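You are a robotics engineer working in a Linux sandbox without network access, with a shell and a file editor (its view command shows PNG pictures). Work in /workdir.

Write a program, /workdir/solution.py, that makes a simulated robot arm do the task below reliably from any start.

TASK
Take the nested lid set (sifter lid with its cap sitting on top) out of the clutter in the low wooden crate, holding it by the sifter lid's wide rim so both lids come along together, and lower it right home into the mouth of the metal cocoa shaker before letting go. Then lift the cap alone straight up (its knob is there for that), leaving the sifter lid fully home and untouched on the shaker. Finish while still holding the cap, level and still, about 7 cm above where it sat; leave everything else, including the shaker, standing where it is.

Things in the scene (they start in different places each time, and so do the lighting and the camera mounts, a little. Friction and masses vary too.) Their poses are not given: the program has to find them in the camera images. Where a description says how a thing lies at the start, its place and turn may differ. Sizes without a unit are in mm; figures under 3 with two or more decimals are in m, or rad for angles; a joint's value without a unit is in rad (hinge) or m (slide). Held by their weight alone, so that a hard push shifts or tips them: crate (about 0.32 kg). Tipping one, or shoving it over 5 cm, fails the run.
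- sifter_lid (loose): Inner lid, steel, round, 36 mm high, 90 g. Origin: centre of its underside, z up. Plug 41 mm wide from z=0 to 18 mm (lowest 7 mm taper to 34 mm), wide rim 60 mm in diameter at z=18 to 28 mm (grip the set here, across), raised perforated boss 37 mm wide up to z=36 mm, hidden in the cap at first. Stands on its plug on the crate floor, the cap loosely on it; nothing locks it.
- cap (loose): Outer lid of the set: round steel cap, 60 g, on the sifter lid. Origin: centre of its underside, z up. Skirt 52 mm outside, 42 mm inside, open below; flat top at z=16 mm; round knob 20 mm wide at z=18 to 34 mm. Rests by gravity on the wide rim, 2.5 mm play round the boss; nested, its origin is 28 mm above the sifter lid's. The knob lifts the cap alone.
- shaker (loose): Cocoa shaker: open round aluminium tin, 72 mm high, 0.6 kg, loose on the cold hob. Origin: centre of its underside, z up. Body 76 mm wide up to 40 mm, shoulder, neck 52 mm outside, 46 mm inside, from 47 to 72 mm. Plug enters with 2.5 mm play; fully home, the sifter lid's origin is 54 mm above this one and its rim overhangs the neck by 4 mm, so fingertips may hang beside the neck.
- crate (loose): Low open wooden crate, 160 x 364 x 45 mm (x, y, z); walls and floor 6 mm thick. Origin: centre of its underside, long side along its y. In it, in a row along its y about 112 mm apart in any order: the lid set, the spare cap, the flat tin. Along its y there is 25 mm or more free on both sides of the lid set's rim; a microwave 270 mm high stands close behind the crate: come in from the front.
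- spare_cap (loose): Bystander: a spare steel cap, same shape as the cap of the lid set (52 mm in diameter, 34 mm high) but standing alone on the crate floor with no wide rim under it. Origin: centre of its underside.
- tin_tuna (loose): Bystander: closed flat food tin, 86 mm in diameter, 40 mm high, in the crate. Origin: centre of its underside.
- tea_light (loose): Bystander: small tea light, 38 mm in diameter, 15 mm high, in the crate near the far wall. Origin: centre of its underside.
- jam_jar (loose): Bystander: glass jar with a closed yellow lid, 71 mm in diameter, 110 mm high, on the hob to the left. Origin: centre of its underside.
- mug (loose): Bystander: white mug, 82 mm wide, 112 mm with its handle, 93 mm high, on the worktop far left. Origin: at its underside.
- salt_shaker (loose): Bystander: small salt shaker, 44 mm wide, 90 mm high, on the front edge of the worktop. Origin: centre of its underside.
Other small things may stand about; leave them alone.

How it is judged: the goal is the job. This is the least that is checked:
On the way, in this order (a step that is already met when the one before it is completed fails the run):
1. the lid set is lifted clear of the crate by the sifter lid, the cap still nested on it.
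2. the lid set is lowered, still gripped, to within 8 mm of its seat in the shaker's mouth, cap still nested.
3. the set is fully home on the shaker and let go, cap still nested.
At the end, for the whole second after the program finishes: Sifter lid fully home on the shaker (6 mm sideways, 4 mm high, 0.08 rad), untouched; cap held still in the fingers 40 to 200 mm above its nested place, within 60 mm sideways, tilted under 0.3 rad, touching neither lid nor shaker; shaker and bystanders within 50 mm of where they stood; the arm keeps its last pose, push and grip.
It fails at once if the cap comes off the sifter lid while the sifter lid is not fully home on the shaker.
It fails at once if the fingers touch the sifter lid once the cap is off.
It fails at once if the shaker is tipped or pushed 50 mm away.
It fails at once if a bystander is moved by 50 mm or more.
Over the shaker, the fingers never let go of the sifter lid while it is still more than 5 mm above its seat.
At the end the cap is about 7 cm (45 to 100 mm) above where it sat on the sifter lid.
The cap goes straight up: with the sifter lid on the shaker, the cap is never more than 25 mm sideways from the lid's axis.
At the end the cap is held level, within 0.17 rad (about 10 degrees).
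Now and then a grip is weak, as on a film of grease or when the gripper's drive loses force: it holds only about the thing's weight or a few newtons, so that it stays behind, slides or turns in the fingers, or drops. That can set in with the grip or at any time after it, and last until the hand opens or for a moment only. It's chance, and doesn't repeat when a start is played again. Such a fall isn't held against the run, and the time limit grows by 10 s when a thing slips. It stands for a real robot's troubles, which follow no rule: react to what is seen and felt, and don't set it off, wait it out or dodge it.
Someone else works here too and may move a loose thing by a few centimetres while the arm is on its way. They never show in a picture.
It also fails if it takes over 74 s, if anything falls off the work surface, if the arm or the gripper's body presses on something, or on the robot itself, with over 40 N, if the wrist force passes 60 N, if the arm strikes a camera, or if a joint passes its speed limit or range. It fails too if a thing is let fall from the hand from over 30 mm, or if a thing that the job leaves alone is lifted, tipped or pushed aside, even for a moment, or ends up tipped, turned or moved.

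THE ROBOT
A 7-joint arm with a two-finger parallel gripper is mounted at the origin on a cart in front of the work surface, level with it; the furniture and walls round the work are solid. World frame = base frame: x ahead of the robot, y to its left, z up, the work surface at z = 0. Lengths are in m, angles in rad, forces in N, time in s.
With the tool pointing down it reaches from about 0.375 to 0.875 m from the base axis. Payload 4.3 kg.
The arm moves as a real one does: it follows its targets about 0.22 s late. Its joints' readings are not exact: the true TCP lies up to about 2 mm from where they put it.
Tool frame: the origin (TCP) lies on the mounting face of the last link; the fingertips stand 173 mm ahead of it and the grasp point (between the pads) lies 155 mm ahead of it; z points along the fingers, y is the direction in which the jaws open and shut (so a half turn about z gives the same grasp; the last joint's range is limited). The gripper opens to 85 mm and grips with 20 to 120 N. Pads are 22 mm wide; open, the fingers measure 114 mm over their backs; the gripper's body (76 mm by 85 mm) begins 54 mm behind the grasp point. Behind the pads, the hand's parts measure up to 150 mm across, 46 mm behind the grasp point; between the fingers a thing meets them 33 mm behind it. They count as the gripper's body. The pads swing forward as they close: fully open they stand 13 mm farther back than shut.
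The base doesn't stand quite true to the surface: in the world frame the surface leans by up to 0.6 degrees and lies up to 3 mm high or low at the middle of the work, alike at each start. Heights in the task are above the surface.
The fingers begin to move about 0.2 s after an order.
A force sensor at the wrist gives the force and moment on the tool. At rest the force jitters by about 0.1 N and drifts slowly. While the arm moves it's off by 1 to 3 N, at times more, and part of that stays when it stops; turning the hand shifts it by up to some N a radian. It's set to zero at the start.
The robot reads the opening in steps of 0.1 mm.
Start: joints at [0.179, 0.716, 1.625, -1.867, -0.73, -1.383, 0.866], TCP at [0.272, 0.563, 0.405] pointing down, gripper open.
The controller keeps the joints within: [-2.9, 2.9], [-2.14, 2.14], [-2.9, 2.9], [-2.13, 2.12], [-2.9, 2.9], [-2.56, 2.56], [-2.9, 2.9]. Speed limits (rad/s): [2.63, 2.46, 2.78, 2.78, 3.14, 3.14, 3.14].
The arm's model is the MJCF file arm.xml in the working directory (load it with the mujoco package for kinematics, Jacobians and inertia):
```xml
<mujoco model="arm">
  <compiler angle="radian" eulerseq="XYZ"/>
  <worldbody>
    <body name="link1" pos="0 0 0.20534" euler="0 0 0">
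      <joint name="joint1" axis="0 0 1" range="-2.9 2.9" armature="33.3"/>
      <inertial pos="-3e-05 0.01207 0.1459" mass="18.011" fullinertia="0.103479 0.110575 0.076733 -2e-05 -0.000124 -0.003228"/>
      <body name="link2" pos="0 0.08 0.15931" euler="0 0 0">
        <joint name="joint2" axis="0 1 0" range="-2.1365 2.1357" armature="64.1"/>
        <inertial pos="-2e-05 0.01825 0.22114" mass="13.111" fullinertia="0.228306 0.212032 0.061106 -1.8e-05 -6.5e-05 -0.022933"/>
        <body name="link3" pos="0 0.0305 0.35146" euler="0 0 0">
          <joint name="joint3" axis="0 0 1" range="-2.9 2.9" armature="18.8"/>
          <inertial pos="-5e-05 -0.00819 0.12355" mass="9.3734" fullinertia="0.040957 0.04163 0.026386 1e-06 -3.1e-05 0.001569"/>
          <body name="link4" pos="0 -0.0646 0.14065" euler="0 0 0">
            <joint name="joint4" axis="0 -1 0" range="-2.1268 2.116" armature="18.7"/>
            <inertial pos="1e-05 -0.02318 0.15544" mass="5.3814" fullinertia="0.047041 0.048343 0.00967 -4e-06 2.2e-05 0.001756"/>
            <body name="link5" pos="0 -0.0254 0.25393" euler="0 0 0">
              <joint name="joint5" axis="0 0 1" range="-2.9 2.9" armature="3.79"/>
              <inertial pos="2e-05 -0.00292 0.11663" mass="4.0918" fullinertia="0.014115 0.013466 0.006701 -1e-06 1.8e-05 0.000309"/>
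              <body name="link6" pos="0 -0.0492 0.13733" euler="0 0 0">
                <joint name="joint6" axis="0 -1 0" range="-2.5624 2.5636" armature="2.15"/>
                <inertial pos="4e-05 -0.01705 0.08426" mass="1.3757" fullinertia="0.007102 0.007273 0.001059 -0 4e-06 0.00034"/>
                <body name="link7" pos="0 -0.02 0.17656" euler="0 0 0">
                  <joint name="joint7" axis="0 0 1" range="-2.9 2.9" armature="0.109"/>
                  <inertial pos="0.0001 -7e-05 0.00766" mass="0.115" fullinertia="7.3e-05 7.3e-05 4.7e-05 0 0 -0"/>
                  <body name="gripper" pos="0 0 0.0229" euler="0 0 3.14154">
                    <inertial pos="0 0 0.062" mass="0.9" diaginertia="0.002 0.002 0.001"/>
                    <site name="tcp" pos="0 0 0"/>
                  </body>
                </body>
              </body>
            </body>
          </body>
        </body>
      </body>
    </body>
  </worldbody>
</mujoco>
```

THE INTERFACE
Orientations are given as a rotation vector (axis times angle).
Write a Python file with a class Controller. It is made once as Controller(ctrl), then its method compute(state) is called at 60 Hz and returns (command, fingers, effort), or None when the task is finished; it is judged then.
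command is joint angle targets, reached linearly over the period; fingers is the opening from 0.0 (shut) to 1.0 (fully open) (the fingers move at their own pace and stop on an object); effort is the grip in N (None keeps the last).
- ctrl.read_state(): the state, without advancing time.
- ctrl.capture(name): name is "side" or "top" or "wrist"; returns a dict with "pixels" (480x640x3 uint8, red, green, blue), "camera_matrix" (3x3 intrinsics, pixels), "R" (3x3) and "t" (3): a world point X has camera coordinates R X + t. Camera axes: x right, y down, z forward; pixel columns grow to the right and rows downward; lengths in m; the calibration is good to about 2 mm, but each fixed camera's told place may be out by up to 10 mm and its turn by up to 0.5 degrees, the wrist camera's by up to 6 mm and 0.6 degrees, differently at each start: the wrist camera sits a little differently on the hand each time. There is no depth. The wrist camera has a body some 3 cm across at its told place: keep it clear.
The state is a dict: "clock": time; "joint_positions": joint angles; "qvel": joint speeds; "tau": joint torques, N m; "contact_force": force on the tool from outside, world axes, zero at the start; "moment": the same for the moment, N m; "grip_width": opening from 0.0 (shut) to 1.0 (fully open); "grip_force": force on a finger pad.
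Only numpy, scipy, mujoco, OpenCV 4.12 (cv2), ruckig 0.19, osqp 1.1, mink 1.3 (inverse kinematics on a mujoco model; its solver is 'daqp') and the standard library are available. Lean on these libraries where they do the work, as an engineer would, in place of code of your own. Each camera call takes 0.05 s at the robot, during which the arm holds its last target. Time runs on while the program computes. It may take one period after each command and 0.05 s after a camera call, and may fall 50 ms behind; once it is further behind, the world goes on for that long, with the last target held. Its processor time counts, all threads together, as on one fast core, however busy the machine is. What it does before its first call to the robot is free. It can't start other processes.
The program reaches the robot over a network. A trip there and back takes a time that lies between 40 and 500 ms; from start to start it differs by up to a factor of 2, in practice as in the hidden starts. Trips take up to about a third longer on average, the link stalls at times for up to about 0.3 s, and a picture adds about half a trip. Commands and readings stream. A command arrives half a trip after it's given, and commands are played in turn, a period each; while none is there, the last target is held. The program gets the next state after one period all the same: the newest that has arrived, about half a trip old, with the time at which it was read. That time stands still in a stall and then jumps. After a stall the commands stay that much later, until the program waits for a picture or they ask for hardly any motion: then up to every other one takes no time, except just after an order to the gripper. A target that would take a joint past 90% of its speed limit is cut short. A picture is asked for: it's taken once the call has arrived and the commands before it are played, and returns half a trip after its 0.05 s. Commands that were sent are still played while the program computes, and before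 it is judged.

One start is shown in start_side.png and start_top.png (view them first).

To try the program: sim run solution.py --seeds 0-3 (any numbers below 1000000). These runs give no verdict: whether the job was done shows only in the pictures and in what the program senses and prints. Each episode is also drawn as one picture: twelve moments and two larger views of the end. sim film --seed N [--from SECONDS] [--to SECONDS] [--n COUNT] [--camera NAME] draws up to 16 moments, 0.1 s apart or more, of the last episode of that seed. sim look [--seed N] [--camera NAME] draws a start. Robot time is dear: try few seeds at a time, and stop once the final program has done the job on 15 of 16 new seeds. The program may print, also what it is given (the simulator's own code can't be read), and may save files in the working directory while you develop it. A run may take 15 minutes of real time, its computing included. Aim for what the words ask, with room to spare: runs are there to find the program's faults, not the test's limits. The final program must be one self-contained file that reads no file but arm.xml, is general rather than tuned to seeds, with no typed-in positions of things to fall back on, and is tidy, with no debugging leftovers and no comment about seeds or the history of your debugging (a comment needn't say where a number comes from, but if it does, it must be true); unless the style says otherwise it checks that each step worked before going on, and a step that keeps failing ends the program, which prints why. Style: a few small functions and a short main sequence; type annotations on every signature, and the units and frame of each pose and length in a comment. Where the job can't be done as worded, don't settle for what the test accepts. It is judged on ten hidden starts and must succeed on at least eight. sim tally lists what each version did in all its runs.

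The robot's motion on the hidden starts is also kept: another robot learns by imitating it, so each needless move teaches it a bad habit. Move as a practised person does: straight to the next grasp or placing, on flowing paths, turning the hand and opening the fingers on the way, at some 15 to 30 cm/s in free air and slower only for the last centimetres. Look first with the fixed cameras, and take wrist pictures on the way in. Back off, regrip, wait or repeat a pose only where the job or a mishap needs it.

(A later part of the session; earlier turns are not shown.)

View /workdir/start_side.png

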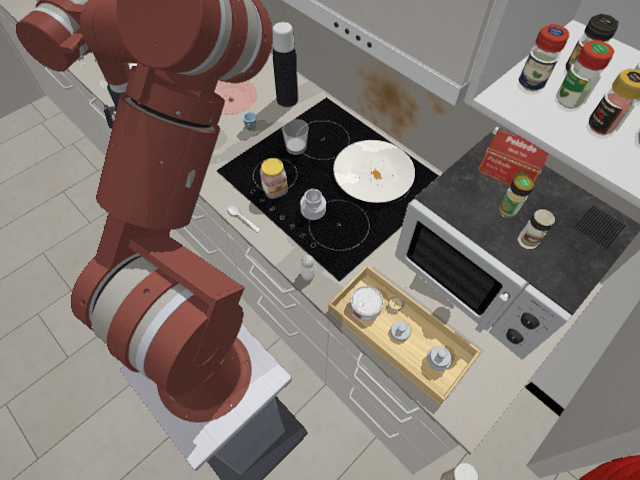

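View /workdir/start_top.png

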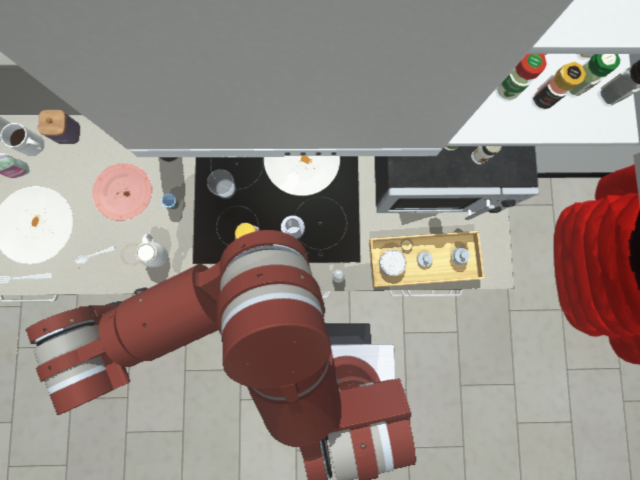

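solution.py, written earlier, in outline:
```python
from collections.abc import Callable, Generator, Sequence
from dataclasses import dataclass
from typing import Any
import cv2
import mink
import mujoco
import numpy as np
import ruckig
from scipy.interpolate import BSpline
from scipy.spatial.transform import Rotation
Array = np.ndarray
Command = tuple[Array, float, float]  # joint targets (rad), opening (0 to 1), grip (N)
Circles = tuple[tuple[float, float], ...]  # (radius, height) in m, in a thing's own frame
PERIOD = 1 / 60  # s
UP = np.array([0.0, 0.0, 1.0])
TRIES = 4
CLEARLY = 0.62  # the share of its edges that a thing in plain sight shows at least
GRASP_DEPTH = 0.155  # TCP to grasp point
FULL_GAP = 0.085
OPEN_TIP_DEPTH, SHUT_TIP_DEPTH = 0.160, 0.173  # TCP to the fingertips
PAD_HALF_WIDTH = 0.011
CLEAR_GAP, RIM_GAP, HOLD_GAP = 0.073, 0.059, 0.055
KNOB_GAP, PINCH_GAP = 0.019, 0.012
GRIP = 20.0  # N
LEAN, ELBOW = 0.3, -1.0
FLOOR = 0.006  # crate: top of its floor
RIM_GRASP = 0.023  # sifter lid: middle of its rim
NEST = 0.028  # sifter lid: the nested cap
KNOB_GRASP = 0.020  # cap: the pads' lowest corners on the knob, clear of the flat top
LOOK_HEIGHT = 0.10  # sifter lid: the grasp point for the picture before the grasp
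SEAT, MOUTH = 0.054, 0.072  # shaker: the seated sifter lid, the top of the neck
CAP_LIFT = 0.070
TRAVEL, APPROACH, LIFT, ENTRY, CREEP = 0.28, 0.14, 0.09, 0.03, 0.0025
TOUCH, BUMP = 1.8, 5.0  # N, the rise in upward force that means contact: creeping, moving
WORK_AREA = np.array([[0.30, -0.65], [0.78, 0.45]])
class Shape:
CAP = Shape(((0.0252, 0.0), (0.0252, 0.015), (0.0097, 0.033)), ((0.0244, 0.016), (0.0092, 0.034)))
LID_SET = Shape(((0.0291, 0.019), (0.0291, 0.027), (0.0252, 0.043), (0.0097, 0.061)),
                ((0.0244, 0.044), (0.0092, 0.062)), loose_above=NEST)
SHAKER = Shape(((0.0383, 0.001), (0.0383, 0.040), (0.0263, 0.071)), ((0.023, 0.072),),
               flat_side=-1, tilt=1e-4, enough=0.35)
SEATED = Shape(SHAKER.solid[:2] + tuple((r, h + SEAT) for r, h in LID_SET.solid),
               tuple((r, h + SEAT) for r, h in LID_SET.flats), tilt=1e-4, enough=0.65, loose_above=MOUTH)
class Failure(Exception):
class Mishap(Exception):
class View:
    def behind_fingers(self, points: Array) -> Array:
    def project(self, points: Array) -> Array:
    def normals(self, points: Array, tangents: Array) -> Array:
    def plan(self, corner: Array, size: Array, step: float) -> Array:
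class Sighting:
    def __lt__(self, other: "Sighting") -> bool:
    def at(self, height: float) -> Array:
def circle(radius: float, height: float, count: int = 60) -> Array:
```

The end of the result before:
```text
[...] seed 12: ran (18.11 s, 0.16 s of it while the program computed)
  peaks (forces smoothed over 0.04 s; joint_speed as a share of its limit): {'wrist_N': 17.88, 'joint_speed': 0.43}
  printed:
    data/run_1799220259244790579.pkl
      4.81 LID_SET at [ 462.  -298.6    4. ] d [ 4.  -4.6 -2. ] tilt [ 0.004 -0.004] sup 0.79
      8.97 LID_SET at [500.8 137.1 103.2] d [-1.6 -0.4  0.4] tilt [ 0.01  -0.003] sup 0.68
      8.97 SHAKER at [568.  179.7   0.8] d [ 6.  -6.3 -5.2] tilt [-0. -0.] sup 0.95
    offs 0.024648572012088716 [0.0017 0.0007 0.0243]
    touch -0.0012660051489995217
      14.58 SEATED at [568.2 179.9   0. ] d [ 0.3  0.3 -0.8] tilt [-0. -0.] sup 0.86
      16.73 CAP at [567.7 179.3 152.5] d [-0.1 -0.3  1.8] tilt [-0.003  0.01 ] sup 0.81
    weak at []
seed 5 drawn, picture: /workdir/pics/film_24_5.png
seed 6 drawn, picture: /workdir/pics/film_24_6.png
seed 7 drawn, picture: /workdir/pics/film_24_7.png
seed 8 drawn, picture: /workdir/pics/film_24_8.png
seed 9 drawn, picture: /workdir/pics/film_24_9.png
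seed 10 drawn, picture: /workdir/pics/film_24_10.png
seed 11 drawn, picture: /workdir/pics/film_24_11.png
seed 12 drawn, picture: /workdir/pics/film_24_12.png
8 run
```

```bash
cd /workdir; cat > dev/jar.py <<'E'
import sys,pickle,glob; sys.path.insert(0,'.'); from solution import *
np.set_printoptions(precision=3,suppress=True,linewidth=200)
seen=set()
for f in sorted(glob.glob('data/run_*')):
    p=pickle.load(open(f,'rb'))['pics'][0][1]; k=tuple(p['t'].round(4))
    if k in seen: continue
    seen.add(k); v=View(p['pixels'],p['camera_matrix'],np.linalg.inv(np.r_[np.c_[p['R'],p['t']],[[0,0,0,1]]])); lid,sh,yaw=survey(v)[:3]
    lo,hi=WORK_AREA; hsv=cv2.cvtColor(v.plan(np.r_[lo,.11],hi-lo,.002),cv2.COLOR_RGB2HSV); m=cv2.inRange(hsv,(21,120,90),(35,255,255))
    n,_,st,c=cv2.connectedComponentsWithStats(m); i=1+st[1:,4].argmax(); jar=lo+c[i]*.002; d=jar-sh[:2]
    print('lid',lid[:2],'yaw %.2f'%yaw,'shaker',sh[:2],'jar',jar,'dist %.3f bearing %.0f'%(np.hypot(*d),np.degrees(np.arctan2(d[1],d[0]))),sorted(st[1:,4])[-2:],np.median(hsv[m>0],axis=0))
E
python dev/jar.py; cat solution.py
```

View /workdir/pics/film_24_11.png

```text
lid [ 0.434 -0.146] yaw -0.08 shaker [0.504 0.098] jar [0.533 0.333] dist 0.236 bearing 83 [np.int32(981)] [ 24. 143. 220.]
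lid [ 0.45  -0.264] yaw -0.12 shaker [0.606 0.018] jar [0.524 0.346] dist 0.338 bearing 104 [np.int32(973)] [ 23. 148. 219.]
lid [ 0.438 -0.432] yaw -0.01 shaker [0.578 0.21 ] jar [0.555 0.383] dist 0.174 bearing 98 [np.int32(957)] [ 23. 142. 214.]
lid [ 0.44  -0.256] yaw -0.07 shaker [0.486 0.258] jar [0.528 0.354] dist 0.105 bearing 67 [np.int32(962)] [ 23. 140. 228.]
lid [ 0.458 -0.308] yaw 0.09 shaker [0.534 0.156] jar [0.568 0.326] dist 0.174 bearing 79 [np.int32(931)] [ 23. 144. 215.]
lid [ 0.456 -0.348] yaw 0.01 shaker [0.532 0.05 ] jar [0.507 0.393] dist 0.344 bearing 94 [np.int32(944)] [ 23. 147. 234.]
lid [ 0.458 -0.362] yaw -0.01 shaker [0.474 0.092] jar [0.522 0.308] dist 0.222 bearing 78 [np.int32(924)] [ 23. 145. 226.]
lid [ 0.454 -0.318] yaw 0.08 shaker [0.546 0.18 ] jar [0.52  0.346] dist 0.168 bearing 99 [np.int32(982)] [ 24. 143. 216.]
lid [ 0.45  -0.228] yaw -0.07 shaker [0.554 0.134] jar [0.514 0.392] dist 0.261 bearing 99 [np.int32(983)] [ 24. 140. 229.]
lid [ 0.424 -0.362] yaw -0.04 shaker [0.466 0.174] jar [0.508 0.366] dist 0.197 bearing 78 [np.int32(945)] [ 23. 141. 220.]
lid [ 0.446 -0.29 ] yaw -0.11 shaker [0.52  0.066] jar [0.54  0.347] dist 0.281 bearing 86 [np.int32(969)] [ 23. 143. 209.]
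lid [ 0.462 -0.418] yaw 0.00 shaker [0.582 0.24 ] jar [0.51  0.339] dist 0.123 bearing 126 [np.int32(957)] [ 23. 137. 224.]
lid [ 0.458 -0.294] yaw 0.07 shaker [0.562 0.186] jar [0.534 0.388] dist 0.204 bearing 98 [np.int32(971)] [ 24. 145. 217.]
"""Seat the nested lid set on the cocoa shaker, then lift its cap off.

Units are m, rad, N and s. Positions are in the world (base) frame unless a comment says
otherwise. The position of a thing is that of its origin, the centre of its underside.
"""
from collections.abc import Callable, Generator, Sequence
from dataclasses import dataclass
from typing import Any

import cv2
import mink
import mujoco
import numpy as np
import ruckig
from scipy.interpolate import BSpline
from scipy.spatial.transform import Rotation

Array = np.ndarray
Command = tuple[Array, float, float]  # joint targets (rad), opening (0 to 1), grip (N)
type Steps[T] = Generator[Command, None, T]  # one command a period, then a result
Circles = tuple[tuple[float, float], ...]  # (radius, height) in m, in a thing's own frame

PERIOD = 1 / 60  # s
UP = np.array([0.0, 0.0, 1.0])
TRIES = 4
CLEARLY = 0.62  # the share of its edges that a thing in plain sight shows at least

# The gripper, m, tool frame.
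GRASP_DEPTH = 0.155  # TCP to grasp point
FULL_GAP = 0.085
OPEN_TIP_DEPTH, SHUT_TIP_DEPTH = 0.160, 0.173  # TCP to the fingertips
PAD_HALF_WIDTH = 0.011

# Finger gaps, m. HOLD_GAP is wider than the cap's skirt, so that fingers which lose the rim
# cannot carry off the cap.
CLEAR_GAP, RIM_GAP, HOLD_GAP = 0.073, 0.059, 0.055
KNOB_GAP, PINCH_GAP = 0.019, 0.012
GRIP = 20.0  # N

# The arm's posture, rad. Leaning the hand back keeps it off the microwave and the wrist off the
# cooker hood, and points the wrist camera straight down. With the elbow out to the left
# (joint 3) the arm still reaches the near end of the crate.
LEAN, ELBOW = 0.3, -1.0

# Heights, m, above the origin of the thing named.
FLOOR = 0.006  # crate: top of its floor
RIM_GRASP = 0.023  # sifter lid: middle of its rim
NEST = 0.028  # sifter lid: the nested cap
KNOB_GRASP = 0.020  # cap: the pads' lowest corners on the knob, clear of the flat top
LOOK_HEIGHT = 0.10  # sifter lid: the grasp point for the picture before the grasp
SEAT, MOUTH = 0.054, 0.072  # shaker: the seated sifter lid, the top of the neck
CAP_LIFT = 0.070

# Speeds, m/s. The arm is stiff and late, so it has to creep into any contact.
TRAVEL, APPROACH, LIFT, ENTRY, CREEP = 0.28, 0.14, 0.09, 0.03, 0.0025
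TOUCH, BUMP = 1.8, 5.0  # N, the rise in upward force that means contact: creeping, moving

# The part of the worktop that is searched: lower and upper corner (x, y), m.
WORK_AREA = np.array([[0.30, -0.65], [0.78, 0.45]])


@dataclass(frozen=True)
class Shape:
    """A round thing, as circles about its axis."""
    solid: Circles  # these span its outline
    flats: Circles = ()  # edges of its flat tops, inside their chamfers
    flat_side: int = 1  # 1 where the flat lies inside its edge, -1 outside
    tilt: float = 0.03  # rad, the scale of the tilts to expect
    enough: float = 0.5  # it counts as seen when this share of its edges is found
    loose_above: float = np.inf  # m; circles above this belong to a part with sideways play


# Radii as they appear in the wrist pictures: the lids are faceted and their edges chamfered.
CAP = Shape(((0.0252, 0.0), (0.0252, 0.015), (0.0097, 0.033)), ((0.0244, 0.016), (0.0092, 0.034)))
LID_SET = Shape(((0.0291, 0.019), (0.0291, 0.027), (0.0252, 0.043), (0.0097, 0.061)),
                ((0.0244, 0.044), (0.0092, 0.062)), loose_above=NEST)
SHAKER = Shape(((0.0383, 0.001), (0.0383, 0.040), (0.0263, 0.071)), ((0.023, 0.072),),
               flat_side=-1, tilt=1e-4, enough=0.35)
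SEATED = Shape(SHAKER.solid[:2] + tuple((r, h + SEAT) for r, h in LID_SET.solid),
               tuple((r, h + SEAT) for r, h in LID_SET.flats), tilt=1e-4, enough=0.65, loose_above=MOUTH)


class Failure(Exception):
    """The job cannot go on."""


class Mishap(Exception):
    """A step went wrong in a way that another try may mend."""


# ---------------------------------------------------------------------------------- vision

@dataclass
class View:
    """A picture and the camera that took it."""
    pixels: Array
    matrix: Array  # intrinsics, pixels
    pose: Array  # 4x4, camera to world, m
    tool: Array | None = None  # 4x4, tool to world, m; wrist pictures only
    gap: float = FULL_GAP  # m between the fingers

    def behind_fingers(self, points: Array) -> Array:
        """Which world points the fingers hide from the wrist camera."""
        local = (np.r_[points, [self.pose[:3, 3]]] - self.tool[:3, 3]) @ self.tool[:3, :3]
        points, eye = local[:-1], local[-1]
        crossing = points + (eye - points) * (PAD_HALF_WIDTH - points[:, :1]) / (eye[0] - points[:, :1])
        back = np.interp(self.gap, [0.0, FULL_GAP], [SHUT_TIP_DEPTH, OPEN_TIP_DEPTH]) - crossing[:, 2]
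        outward = abs(crossing[:, 1]) - self.gap / 2
        return (points[:, 0] < PAD_HALF_WIDTH) & (back > 0) & (outward > -0.002) & (outward < 0.01 + back)

    def project(self, points: Array) -> Array:
        """Pixel positions of world points."""
        rays = (points - self.pose[:3, 3]) @ self.pose[:3, :3] @ self.matrix.T
        return rays[..., :2] / rays[..., 2:]

    def normals(self, points: Array, tangents: Array) -> Array:
        """Unit normals in the picture of the world curves through these points."""
        normals = (self.project(points + 1e-4 * tangents) - self.project(points))[:, ::-1] * [1, -1]
        return normals / np.linalg.norm(normals, axis=1, keepdims=True)

    def plan(self, corner: Array, size: Array, step: float) -> Array:
        """The level plane through `corner`, `size` (x, y) m wide, resampled every `step` m."""
        to_pixels = self.matrix @ self.pose[:3, :3].T
        warp = np.c_[to_pixels[:, :2] * step, to_pixels @ (corner - self.pose[:3, 3])]
        return cv2.warpPerspective(self.pixels, warp, np.round(size / step).astype(int),
                                   flags=cv2.INTER_LINEAR | cv2.WARP_INVERSE_MAP,
                                   borderMode=cv2.BORDER_REPLICATE)


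@dataclass
class Sighting:
    """Where a thing was seen."""
    position: Array  # m, world
    tilt: Array  # rotation vector, rad, world
    support: float  # share of its edges that were found

    def __lt__(self, other: "Sighting") -> bool:
        return self.support < other.support

    def at(self, height: float) -> Array:
        """The point `height` m up its axis: m, world."""
        return self.position + Rotation.from_rotvec(self.tilt).apply(height * UP)


def circle(radius: float, height: float, count: int = 60) -> Array:
    """Points on a level circle about the z axis, m."""
    angles = np.linspace(0, 2 * np.pi, count, endpoint=False)
    return np.c_[radius * np.cos(angles), radius * np.sin(angles), np.full(count, height)]


def through_plane(points: Array, eye: Array, height: float) -> Array:
    """Where the sight lines from `eye` to `points` cross a level plane: (x, y), m."""
    return (points + (eye - points) * (height - points[:, 2:]) / (eye[2] - points[:, 2:]))[:, :2]


def match_outline(view: View, image: Array, shape: Shape, near: Array, step: float) -> Array:
    """At each place in a plan image (0 to 1), its correlation with the shape's filled outline."""
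    half = 40  # plan pixels
    eye = view.pose[:3, 3] - near
    hoops = [np.int32(16 * (through_plane(circle(*c), eye, 0.0) / step + half)) for c in shape.solid]
    inside = np.zeros((2 * half + 1,) * 2, np.uint8)
    for lower, upper in zip(hoops, hoops[1:]):
        cv2.fillConvexPoly(inside, cv2.convexHull(np.r_[lower, upper]), 1, shift=4)
    around = cv2.dilate(inside, np.ones((7, 7))) - inside
    inner, outer = (np.float32(part / part.sum() / 2) for part in (inside, around))
    image = np.float32(image)
    variance = cv2.filter2D(image ** 2, -1, inner + outer) - cv2.filter2D(image, -1, inner + outer) ** 2
    return cv2.filter2D(image, -1, inner - outer) / np.sqrt(variance + 0.005)


def largest_box(name: str, mask: Array) -> tuple[Array, tuple]:
    """The rectangle round a mask's largest patch, filled in and as an OpenCV rotated rectangle."""
    mask = cv2.morphologyEx(mask, cv2.MORPH_OPEN, np.ones((3, 3)))
    patches = cv2.findContours(mask, cv2.RETR_EXTERNAL, cv2.CHAIN_APPROX_SIMPLE)[0]
    if not patches:
        raise Failure(f"the {name} is not in sight")
    box = cv2.minAreaRect(max(patches, key=cv2.contourArea))
    return cv2.fillConvexPoly(np.zeros_like(mask), np.int32(cv2.boxPoints(box)), 1), box


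def survey(view: View) -> tuple[Array, Array, float]:
    """From a fixed camera: rough lid set and shaker positions (m) and the crate's yaw (rad)."""
    step, (low, high) = 0.002, WORK_AREA
    plan = view.plan(np.r_[low, FLOOR], high - low, step)
    hsv = cv2.cvtColor(plan, cv2.COLOR_RGB2HSV)
    crate, box = largest_box("crate", cv2.inRange(hsv, (6, 60, 45), (34, 255, 255)))
    hob, _ = largest_box("hob", np.uint8(hsv[..., 2] < 85))

    def best(name: str, shape: Shape, image: Array, where: Array) -> Array:
        place = np.argwhere(where).mean(axis=0)[::-1]
        for _ in range(2):  # the outline depends on the place
            scores = match_outline(view, image, shape, np.r_[low + step * place, FLOOR], step)
            _, score, _, peak = cv2.minMaxLoc(scores, where)
            place = np.array(peak)
        if score < 0.55:
            raise Failure(f"the {name} is not in sight")
        return np.r_[low + step * place, FLOOR]

    grey = hsv[..., 1] < 55
    shine = grey * np.clip((hsv[..., 2] - 50.0) / 80, 0, 1)
    return (best("lid set", LID_SET, grey, crate), best("shaker", SHAKER, shine, hob),
            np.radians((box[2] + 45) % 90 - 45))


def tones(rgb: Array) -> tuple[Array, Array]:
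    """Log brightness, and a warmth that tells wood from steel in light and shadow alike."""
    red, green, blue = np.moveaxis(np.float32(rgb) + 20, -1, 0)
    return np.log(red + green + blue + 60), 3 * np.log(red / blue)


def find_edges(view: View, at: Array, normals: Array, signs: Array, reach: int) -> tuple[Array, Array]:
    """The clearest edge within `reach` pixels along each normal, and whether there is one.

    A sign of +1 or -1 asks for a rise or fall in brightness along the normal, 0 for any change.
    """
    offsets = np.arange(-reach - 1, reach + 1.25, 0.5)
    along = normals[:, ::-1] * [1, -1]
    grid = (at[:, None, None] + offsets[:, None, None] * normals[:, None, None]
            + np.arange(-2, 3)[:, None] * along[:, None, None])
    strips = cv2.remap(view.pixels, np.float32(grid).reshape(len(at), -1, 2), None, cv2.INTER_LINEAR,
                       borderMode=cv2.BORDER_REPLICATE)
    light, warmth = (t[:, 4:] - t[:, :-4] for t in tones(strips.reshape(*grid.shape[:3], 3).mean(axis=2)))
    jump = np.where(signs[:, None] == 0, np.hypot(light, warmth), signs[:, None] * light)
    jump, offsets = cv2.GaussianBlur(jump, (5, 1), 1.0), offsets[3:-3]
    left, middle, right = jump[:, :-2], jump[:, 1:-1], jump[:, 2:]
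    peaks = middle * (middle >= np.maximum(left, right))
    exact = offsets + 0.25 * (left - right) / np.minimum(left - 2 * middle + right, -1e-6)
    best = np.arange(len(at)), np.argmax(peaks * np.exp(-(offsets / reach) ** 2), axis=1)
    found = peaks[best] > 0.03
    return at + (exact[best] * found)[:, None] * normals, found


def fit_edges(view: View, model: Callable[[Array], Array], tangents: Array, signs: Array,
              start: Array, spread: Array) -> tuple[Array, float]:
    """Parameters, about `spread` from `start`, that lay the model's world points on edges.

    Also returns the share of the points that end up on an edge.
    """
    params, points = start, model(start)
    normals = view.normals(points, tangents)
    slopes = np.transpose([((view.project(model(start + 1e-3 * nudge)) - view.project(points)) * normals)
                           .sum(axis=1) * 1e3 for nudge in np.diag(spread)])
    for reach in (9, 5, 3, 2):
        at = view.project(model(params))
        edges, found = find_edges(view, at, normals, signs, reach)
        gaps = ((edges - at) * normals).sum(axis=1)
        change = np.zeros(len(start))
        for _ in range(4):  # least squares, reweighted to discount stray edges
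            weighted = slopes.T * found / (1 + (4 * (gaps - slopes @ change) / reach) ** 2)
            change = np.linalg.solve(weighted @ slopes + np.eye(len(start)),
                                     weighted @ gaps - (params - start) / spread)
        params = params + change * spread
    tolerance = 0.0005 * view.matrix[0, 0] / np.linalg.norm(points - view.pose[:3, 3], axis=1)  # 0.5 mm, in pixels
    return params, np.mean(found & (abs(gaps - slopes @ change) < tolerance))


def search(view: View, shape: Shape, guess: Array, radius: float) -> Array:
    """The place within `radius` m of `guess`, at its height, where the shape's circles show best."""
    step = 0.00125  # m a plan pixel
    half = round((radius + shape.solid[0][0]) / step)
    votes = np.zeros((2 * half + 1,) * 2, np.float32)
    for size, height in shape.solid[1:2] + shape.flats:
        plan = view.plan(guess + [-half * step, -half * step, height], np.array(votes.shape) * step, step)
        light, warmth = tones(cv2.GaussianBlur(plan, (0, 0), 0.7))
        slopes = [cv2.Sobel(c, -1, 1, 0) + 1j * cv2.Sobel(c, -1, 0, 1) for c in (light, warmth)]
        field = sum(s * s for s in slopes) / (sum(abs(s) ** 2 for s in slopes) + 0.06)
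        axis = np.arange(-round(size / step) - 3, round(size / step) + 4)
< truncated lines 281-426 >
...ce(rates, PERIOD)
        if np.linalg.norm(self.tool_task.compute_error(self.target)[:3]) > 0.01:
            raise Failure("the path leaves the arm's reach")
        self.pose = pose
        return self.target.q, self.gap / FULL_GAP, GRIP

    def move(self, poses: Sequence[Array], speed: float, end_speed: float = 0.0,
             until: Callable[[], bool] = lambda: False) -> Steps[bool]:
        """Flow past the poses to the last one. Brakes and returns True once `until` holds."""
        control = np.array([self.pose, *poses])
        degree = min(3, len(poses))
        knots = np.r_[np.zeros(degree), np.linspace(0, 1, len(control) - degree + 1), np.ones(degree)]
        path, grid = BSpline(knots, control, degree), np.linspace(0, 1, 400)
        legs = np.diff(path(grid), axis=0) * [1, 1, 1, 0.1, 0.1, 0.1]  # a radian counts as 0.1 m
        distance = np.r_[0.0, np.cumsum(np.linalg.norm(legs, axis=1))]
        timer, goal, now = ruckig.Ruckig(1, PERIOD), ruckig.InputParameter(1), ruckig.OutputParameter(1)
        goal.current_velocity, goal.target_velocity = [self.speed], [end_speed]
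        goal.target_position = [distance[-1]]
        goal.max_velocity, goal.max_acceleration, goal.max_jerk = [speed], [max(0.2, 2.5 * speed)], [4.0]
        stopped, status = False, ruckig.Result.Working
        while status == ruckig.Result.Working:
            if not stopped and until():
                stopped, goal.control_interface = True, ruckig.ControlInterface.Velocity
                goal.target_velocity, goal.max_acceleration, goal.max_jerk = [0.0], [2.0], [40.0]
            status = timer.update(goal, now)
            now.pass_to_input(goal)
            self.speed = now.new_velocity[0]
            yield self.command(path(np.interp(now.new_position[0], distance, grid)))
        return stopped

    def wait(self, done: Callable[[], bool], limit: float) -> Steps[bool]:
        """Hold the pose until `done` holds, at most `limit` s; returns whether it did."""
        deadline = self.state["clock"] + limit
        while not done() and self.state["clock"] < deadline:
            yield self.command(self.pose)
        return done()

    def arrive(self, tolerance: float) -> Steps[bool]:
        """Let the lagging arm come within `tolerance` m of its target."""
        return (yield from self.wait(lambda: np.linalg.norm(self.grasp_point() - self.pose[:3]) < tolerance, 1.0))

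    def firm(self, width: float) -> bool:
        """Whether the fingers press properly on something about `width` m wide."""
        return self.holds(width) and self.state["grip_force"] > 0.5 * GRIP

    def grip(self, gap: float, width: float) -> Steps[None]:
        """Close towards `gap` on something `width` wide (both m), afresh if the grip is weak."""
        for _ in range(TRIES):
            self.gap = gap
            if (yield from self.wait(lambda: self.firm(width), 1.5)):
                return
            if not self.holds(width):
                raise Mishap("the fingers closed on the wrong width")
            yield from self.release(CLEAR_GAP)
        raise Failure("the grip stays weak")

    def release(self, gap: float) -> Steps[None]:
        """Open to `gap` m."""
        self.gap = gap
        if not (yield from self.wait(lambda: self.width() > gap - 0.005, 2.0)):
            raise Failure("the fingers do not open")

    def lower(self, poses: Sequence[Array], speed: float, end_speed: float = 0.0,
              lost: Callable[[], bool] = lambda: False) -> Steps[float | None]:
        """Move down until something pushes back or `lost` holds.

        Returns the grasp point's height at the touch (m, world), or None without one.
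        """
        limit = self.state["contact_force"][2] + (TOUCH if speed <= CREEP else BUMP)
        height = None

        def stop() -> bool:
            nonlocal height
            if self.state["contact_force"][2] > limit:
                height = self.grasp_point()[2]
            return height is not None or lost()

        yield from self.move(poses, speed, end_speed, stop)
        if height is not None:  # the target ran ahead of the arm: take that back
            yield from self.move([shifted(self.pose, (height + 0.0007 - self.pose[2]) * UP)], TRAVEL)
        return height

    def set_down(self, rest: Array, width: float) -> Steps[float | None]:
        """Lower a held thing, `width` m wide, until it touches near the hand pose `rest`.

        Returns how far above `rest` it touched (m), or None if it slipped or never touched.
        """
        for above, speed, end_speed in ((0.0035, ENTRY, CREEP), (-0.005, CREEP, 0.0)):
            height = yield from self.lower([shifted(rest, above * UP)], speed, end_speed,
                                           lambda: not self.holds(width))
            if height is not None:
                return height - rest[2]
            if not self.holds(width):
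                break
        return None


# ------------------------------------------------------------------------------------- job

@dataclass
class Scene:
    """What is known so far."""
    lid: Array  # m, world: the sifter lid
    shaker: Array  # m, world
    yaw: float  # rad, about z: the crate, and so the hand's turn for taking the rim
    grip_height: float = RIM_GRASP  # m, the grasp point above the held sifter lid


Step = Callable[[Robot, Scene], Steps[None]]


def shaker_pose(scene: Scene, offset: Array, lean: float = LEAN) -> Array:
    """The hand at `offset` (m, world) from the shaker.

    Far back on the hob and straight ahead, the elbow comes up so that the end of the wrist's
    housing turns away from the cooker hood.
    """
    x, y, _ = scene.shaker
    rise = np.interp(x, [0.47, 0.58], [0.0, 0.6]) * np.interp(y, [0.05, 0.22], [1.0, 0.0])
    return hand_pose(scene.shaker + offset, 0.0, lean, ELBOW + rise)


def knob_pose(scene: Scene, cap: Array) -> Array:
    """The hand on the knob of a cap (m, world), leaning further back the nearer the hood is."""
    lean = np.interp(scene.shaker[0], [0.50, 0.65], [LEAN, 0.52])
    tips = cap + (KNOB_GRASP + PAD_HALF_WIDTH * np.sin(lean)) * UP
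    grasp = tips + (SHUT_TIP_DEPTH - GRASP_DEPTH) * np.array([-np.sin(lean), 0.0, np.cos(lean)])
    return shaker_pose(scene, grasp - scene.shaker, lean)


def swing_to_crate(robot: Robot, scene: Scene) -> Steps[None]:
    """Arc round the base to above the lid set, turning the hand and the elbow on the way."""
    start, end = robot.pose, hand_pose(scene.lid + LOOK_HEIGHT * UP, scene.yaw)
    bearings = np.arctan2([start[1], end[1]], [start[0], end[0]])
    arc = []
    for share, radius, height, turned in ((0.2, 0.63, 0.22, 0.4), (0.55, 0.51, 0.19, 0.9)):
        bearing = np.interp(share, [0, 1], bearings)
        point = [radius * np.cos(bearing), radius * np.sin(bearing), height]
        arc.append(np.r_[point, start[3:] + turned * (end - start)[3:]])
    robot.gap = CLEAR_GAP
    yield from robot.move([*arc, shifted(end, np.array([-0.02, 0.0, 0.06])), end], TRAVEL)


def return_over_set(robot: Robot, scene: Scene) -> Steps[None]:
    """Unless the set is still held: open the fingers and go above where it was last."""
    if robot.holds(RIM_GAP):
        return
    yield from robot.release(CLEAR_GAP)
    over = hand_pose(np.r_[scene.lid[:2] - [0.025, 0.0], 0.16], scene.yaw, elbow=robot.pose[5])
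    yield from robot.move([shifted(robot.pose, (over[2] - robot.pose[2]) * UP), over], TRAVEL)
    yield from robot.arrive(0.01)


def take_set(robot: Robot, scene: Scene) -> Steps[None]:
    """From above: find the lid set, down on the floor or up on something, and grip its rim."""
    view, hand = robot.look()
    for shape, level, lid_height in ((LID_SET, FLOOR, 0.0), (SEATED, scene.shaker[2], SEAT), (LID_SET, SEAT, 0.0)):
        seen = locate(view, shape, np.r_[scene.lid[:2], level], 0.6 * hand[2])
        if seen:
            break
    else:
        raise Mishap("no upright lid set with its cap on is in sight")
    scene.lid = seen.at(lid_height)
    grasp = hand_pose(seen.at(lid_height + RIM_GRASP), scene.yaw, elbow=robot.pose[5])
    way_in = [shifted(grasp, 0.065 * UP), shifted(grasp, 0.05 * UP), grasp]
    if (yield from robot.lower(way_in, APPROACH)) is not None:
        raise Mishap("the fingers met something beside the rim")
    yield from robot.arrive(0.005)
    yield from robot.grip(HOLD_GAP, RIM_GAP)
    scene.grip_height = robot.grasp_point()[2] - scene.lid[2]


def carry_set(robot: Robot, scene: Scene) -> Steps[None]:
    """Lift the set clear and carry it to just short of the shaker, which it then does not hide."""
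    lookout = shaker_pose(scene, np.array([-0.055, -0.035, MOUTH + RIM_GRASP + 0.025]))
    raised = shifted(robot.pose, (lookout[2] - robot.pose[2]) * UP)
    way = [0.4 * robot.pose + 0.6 * raised, raised, 0.6 * raised + 0.4 * lookout, lookout]
    if (yield from robot.move(way, TRAVEL, until=lambda: set_is_lost(robot, scene))):
        raise Mishap("the lid set slipped from the fingers")


def set_is_lost(robot: Robot, scene: Scene) -> bool:
    """Whether the rim has left the fingers; keeps track of where it was last."""
    scene.lid = robot.grasp_point() - scene.grip_height * UP
    return not robot.holds(RIM_GAP)


def aim_at_seat(robot: Robot, scene: Scene) -> Array:
    """From one picture of both the held set and the shaker: the hand pose that seats the set."""
    view, hand = robot.look()
    held = locate(view, LID_SET, hand - scene.grip_height * UP, 0.012)
    shaker = locate(view, SHAKER, scene.shaker, 0.06)
    if shaker:
        scene.shaker = shaker.position
    if not shaker or shaker.support < CLEARLY:
        raise Mishap("the shaker is not in plain sight")
    if not held:
        raise Mishap("the lid set does not look right in the fingers")
    turned = held.tilt[1] if abs(held.tilt[1]) > 0.08 else 0.0  # rad, about the jaw axis
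    offset = Rotation.from_euler("y", -turned).apply(hand - held.at(RIM_GRASP)) + RIM_GRASP * UP
    print('offs', scene.grip_height, offset)
    offset[2] = max(offset[2], scene.grip_height - 0.003)  # it can have slid down, but not up
    return shaker_pose(scene, SEAT * UP + offset, LEAN + turned)


def seat_set(robot: Robot, scene: Scene, seat: Array) -> Steps[None]:
    """Lower the set into the mouth until it is felt to rest at the `seat` pose, then let go."""
    way_in = [shifted(seat, (MOUTH - SEAT + above) * UP) for above in (0.025, 0.018, 0.005)]
    touch = None
    if not (yield from robot.move(way_in, APPROACH, ENTRY, lambda: set_is_lost(robot, scene))):
        touch = yield from robot.set_down(seat, RIM_GAP)
    print('touch', touch)
    if set_is_lost(robot, scene):
        raise Mishap("the lid set slipped from the fingers")
    if touch is None or touch > 0.0045:
        raise Mishap("the lid set did not come to rest on its seat")
    scene.lid = scene.shaker + (SEAT + touch / 2) * UP
    yield from robot.release(CLEAR_GAP)


def rise_to_knob(robot: Robot, scene: Scene) -> Steps[None]:
    """Slide the open fingers up to the knob, and see that the set is home with its cap on."""
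    yield from robot.move([shifted(robot.pose, 0.02 * UP), knob_pose(scene, scene.lid + NEST * UP)], APPROACH)
    seen = locate(robot.look()[0], SEATED, scene.shaker, 0.012)
    if not seen or np.linalg.norm(seen.position - scene.shaker) > 0.008:
        raise Mishap("the lid set is not home")


def lift_cap(robot: Robot, scene: Scene) -> Steps[None]:
    """Pinch the knob and lift the cap straight up; a cap that is not held well is put back."""
    yield from robot.grip(PINCH_GAP, KNOB_GAP)
    knob, lost = robot.pose, lambda: not robot.holds(KNOB_GAP)
    if (yield from robot.move([shifted(knob, CAP_LIFT * UP)], LIFT, until=lost)):
        raise Mishap("the cap slipped from the fingers")
    yield from robot.arrive(0.003)
    view, hand = robot.look()
    nest = scene.lid + NEST * UP
    seen = locate(view, CAP, nest + hand - knob[:3], 0.012)
    yield robot.command(robot.pose)
    if lost():
        raise Mishap("the cap slipped from the fingers")
    if not seen:
        raise Failure("the cap does not look right in the fingers")
    turned = seen.tilt[1] if abs(seen.tilt[1]) > 0.1 else 0.0  # rad, about the jaw axis
    offset = Rotation.from_euler("y", -turned).apply(hand - seen.position)
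    if robot.firm(KNOB_GAP) and not turned and offset[2] - (knob - np.r_[nest, 0, 0, 0])[2] < 0.006:
        return
    rest = np.r_[nest + offset, knob[3], knob[4] + turned, knob[5]]
    if not (yield from robot.move([shifted(rest, 0.04 * UP), shifted(rest, 0.015 * UP)], APPROACH, ENTRY, lost)):
        yield from robot.set_down(rest, KNOB_GAP)
    raise Mishap("the cap was not held well")


def return_to_knob(robot: Robot, scene: Scene) -> Steps[None]:
    """Open the fingers, find the cap on the sifter lid and put them round its knob again."""
    yield from robot.release(CLEAR_GAP)
    nest = scene.lid + NEST * UP
    seen = locate(robot.look()[0], CAP, nest, 0.025)
    if not seen:
        raise Failure("the cap is no longer on the sifter lid")
    askew = np.linalg.norm(seen.tilt) > 0.08
    knob = knob_pose(scene, seen.at(KNOB_GRASP) - KNOB_GRASP * UP if askew else np.r_[seen.position[:2], nest[2]])
    knob[4] -= askew * seen.tilt[1]
    yield from robot.move([knob], APPROACH)
    yield from robot.arrive(0.005)


def place_set(robot: Robot, scene: Scene) -> Steps[None]:
    """Bring the lid set home on the shaker and leave the open fingers at the knob."""
    if not robot.holds(RIM_GAP):
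        yield from take_set(robot, scene)
    yield from carry_set(robot, scene)
    yield from seat_set(robot, scene, aim_at_seat(robot, scene))
    yield from rise_to_knob(robot, scene)


def persist(step: Step, recover: Step, robot: Robot, scene: Scene) -> Steps[None]:
    """Do a step; after a mishap, recover and try again, a few times at most."""
    for tries_left in reversed(range(TRIES)):
        try:
            return (yield from step(robot, scene))
        except Mishap as mishap:
            if not tries_left:
                raise Failure(f"{step.__name__} keeps failing: {mishap}") from mishap
            print(f"Trying again: {mishap}.")
        yield from recover(robot, scene)


def do_job(robot: Robot) -> Steps[None]:
    """The whole job."""
    scene = Scene(*survey(robot.picture("side")))
    robot.calibrate_wrist()
    yield from swing_to_crate(robot, scene)
    yield from persist(place_set, return_over_set, robot, scene)
    yield from persist(lift_cap, return_to_knob, robot, scene)


class Controller:
    """Plays the job, one command a period."""

    def __init__(self, ctrl: Any) -> None:
        self.robot = Robot(ctrl)
        self.steps = do_job(self.robot)

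    def compute(self, state: dict[str, Any]) -> Command | None:
        self.robot.state = state
        try:
            return next(self.steps, None)
        except Failure as reason:
            print(f"Stopped: {reason}.")
            return None
```

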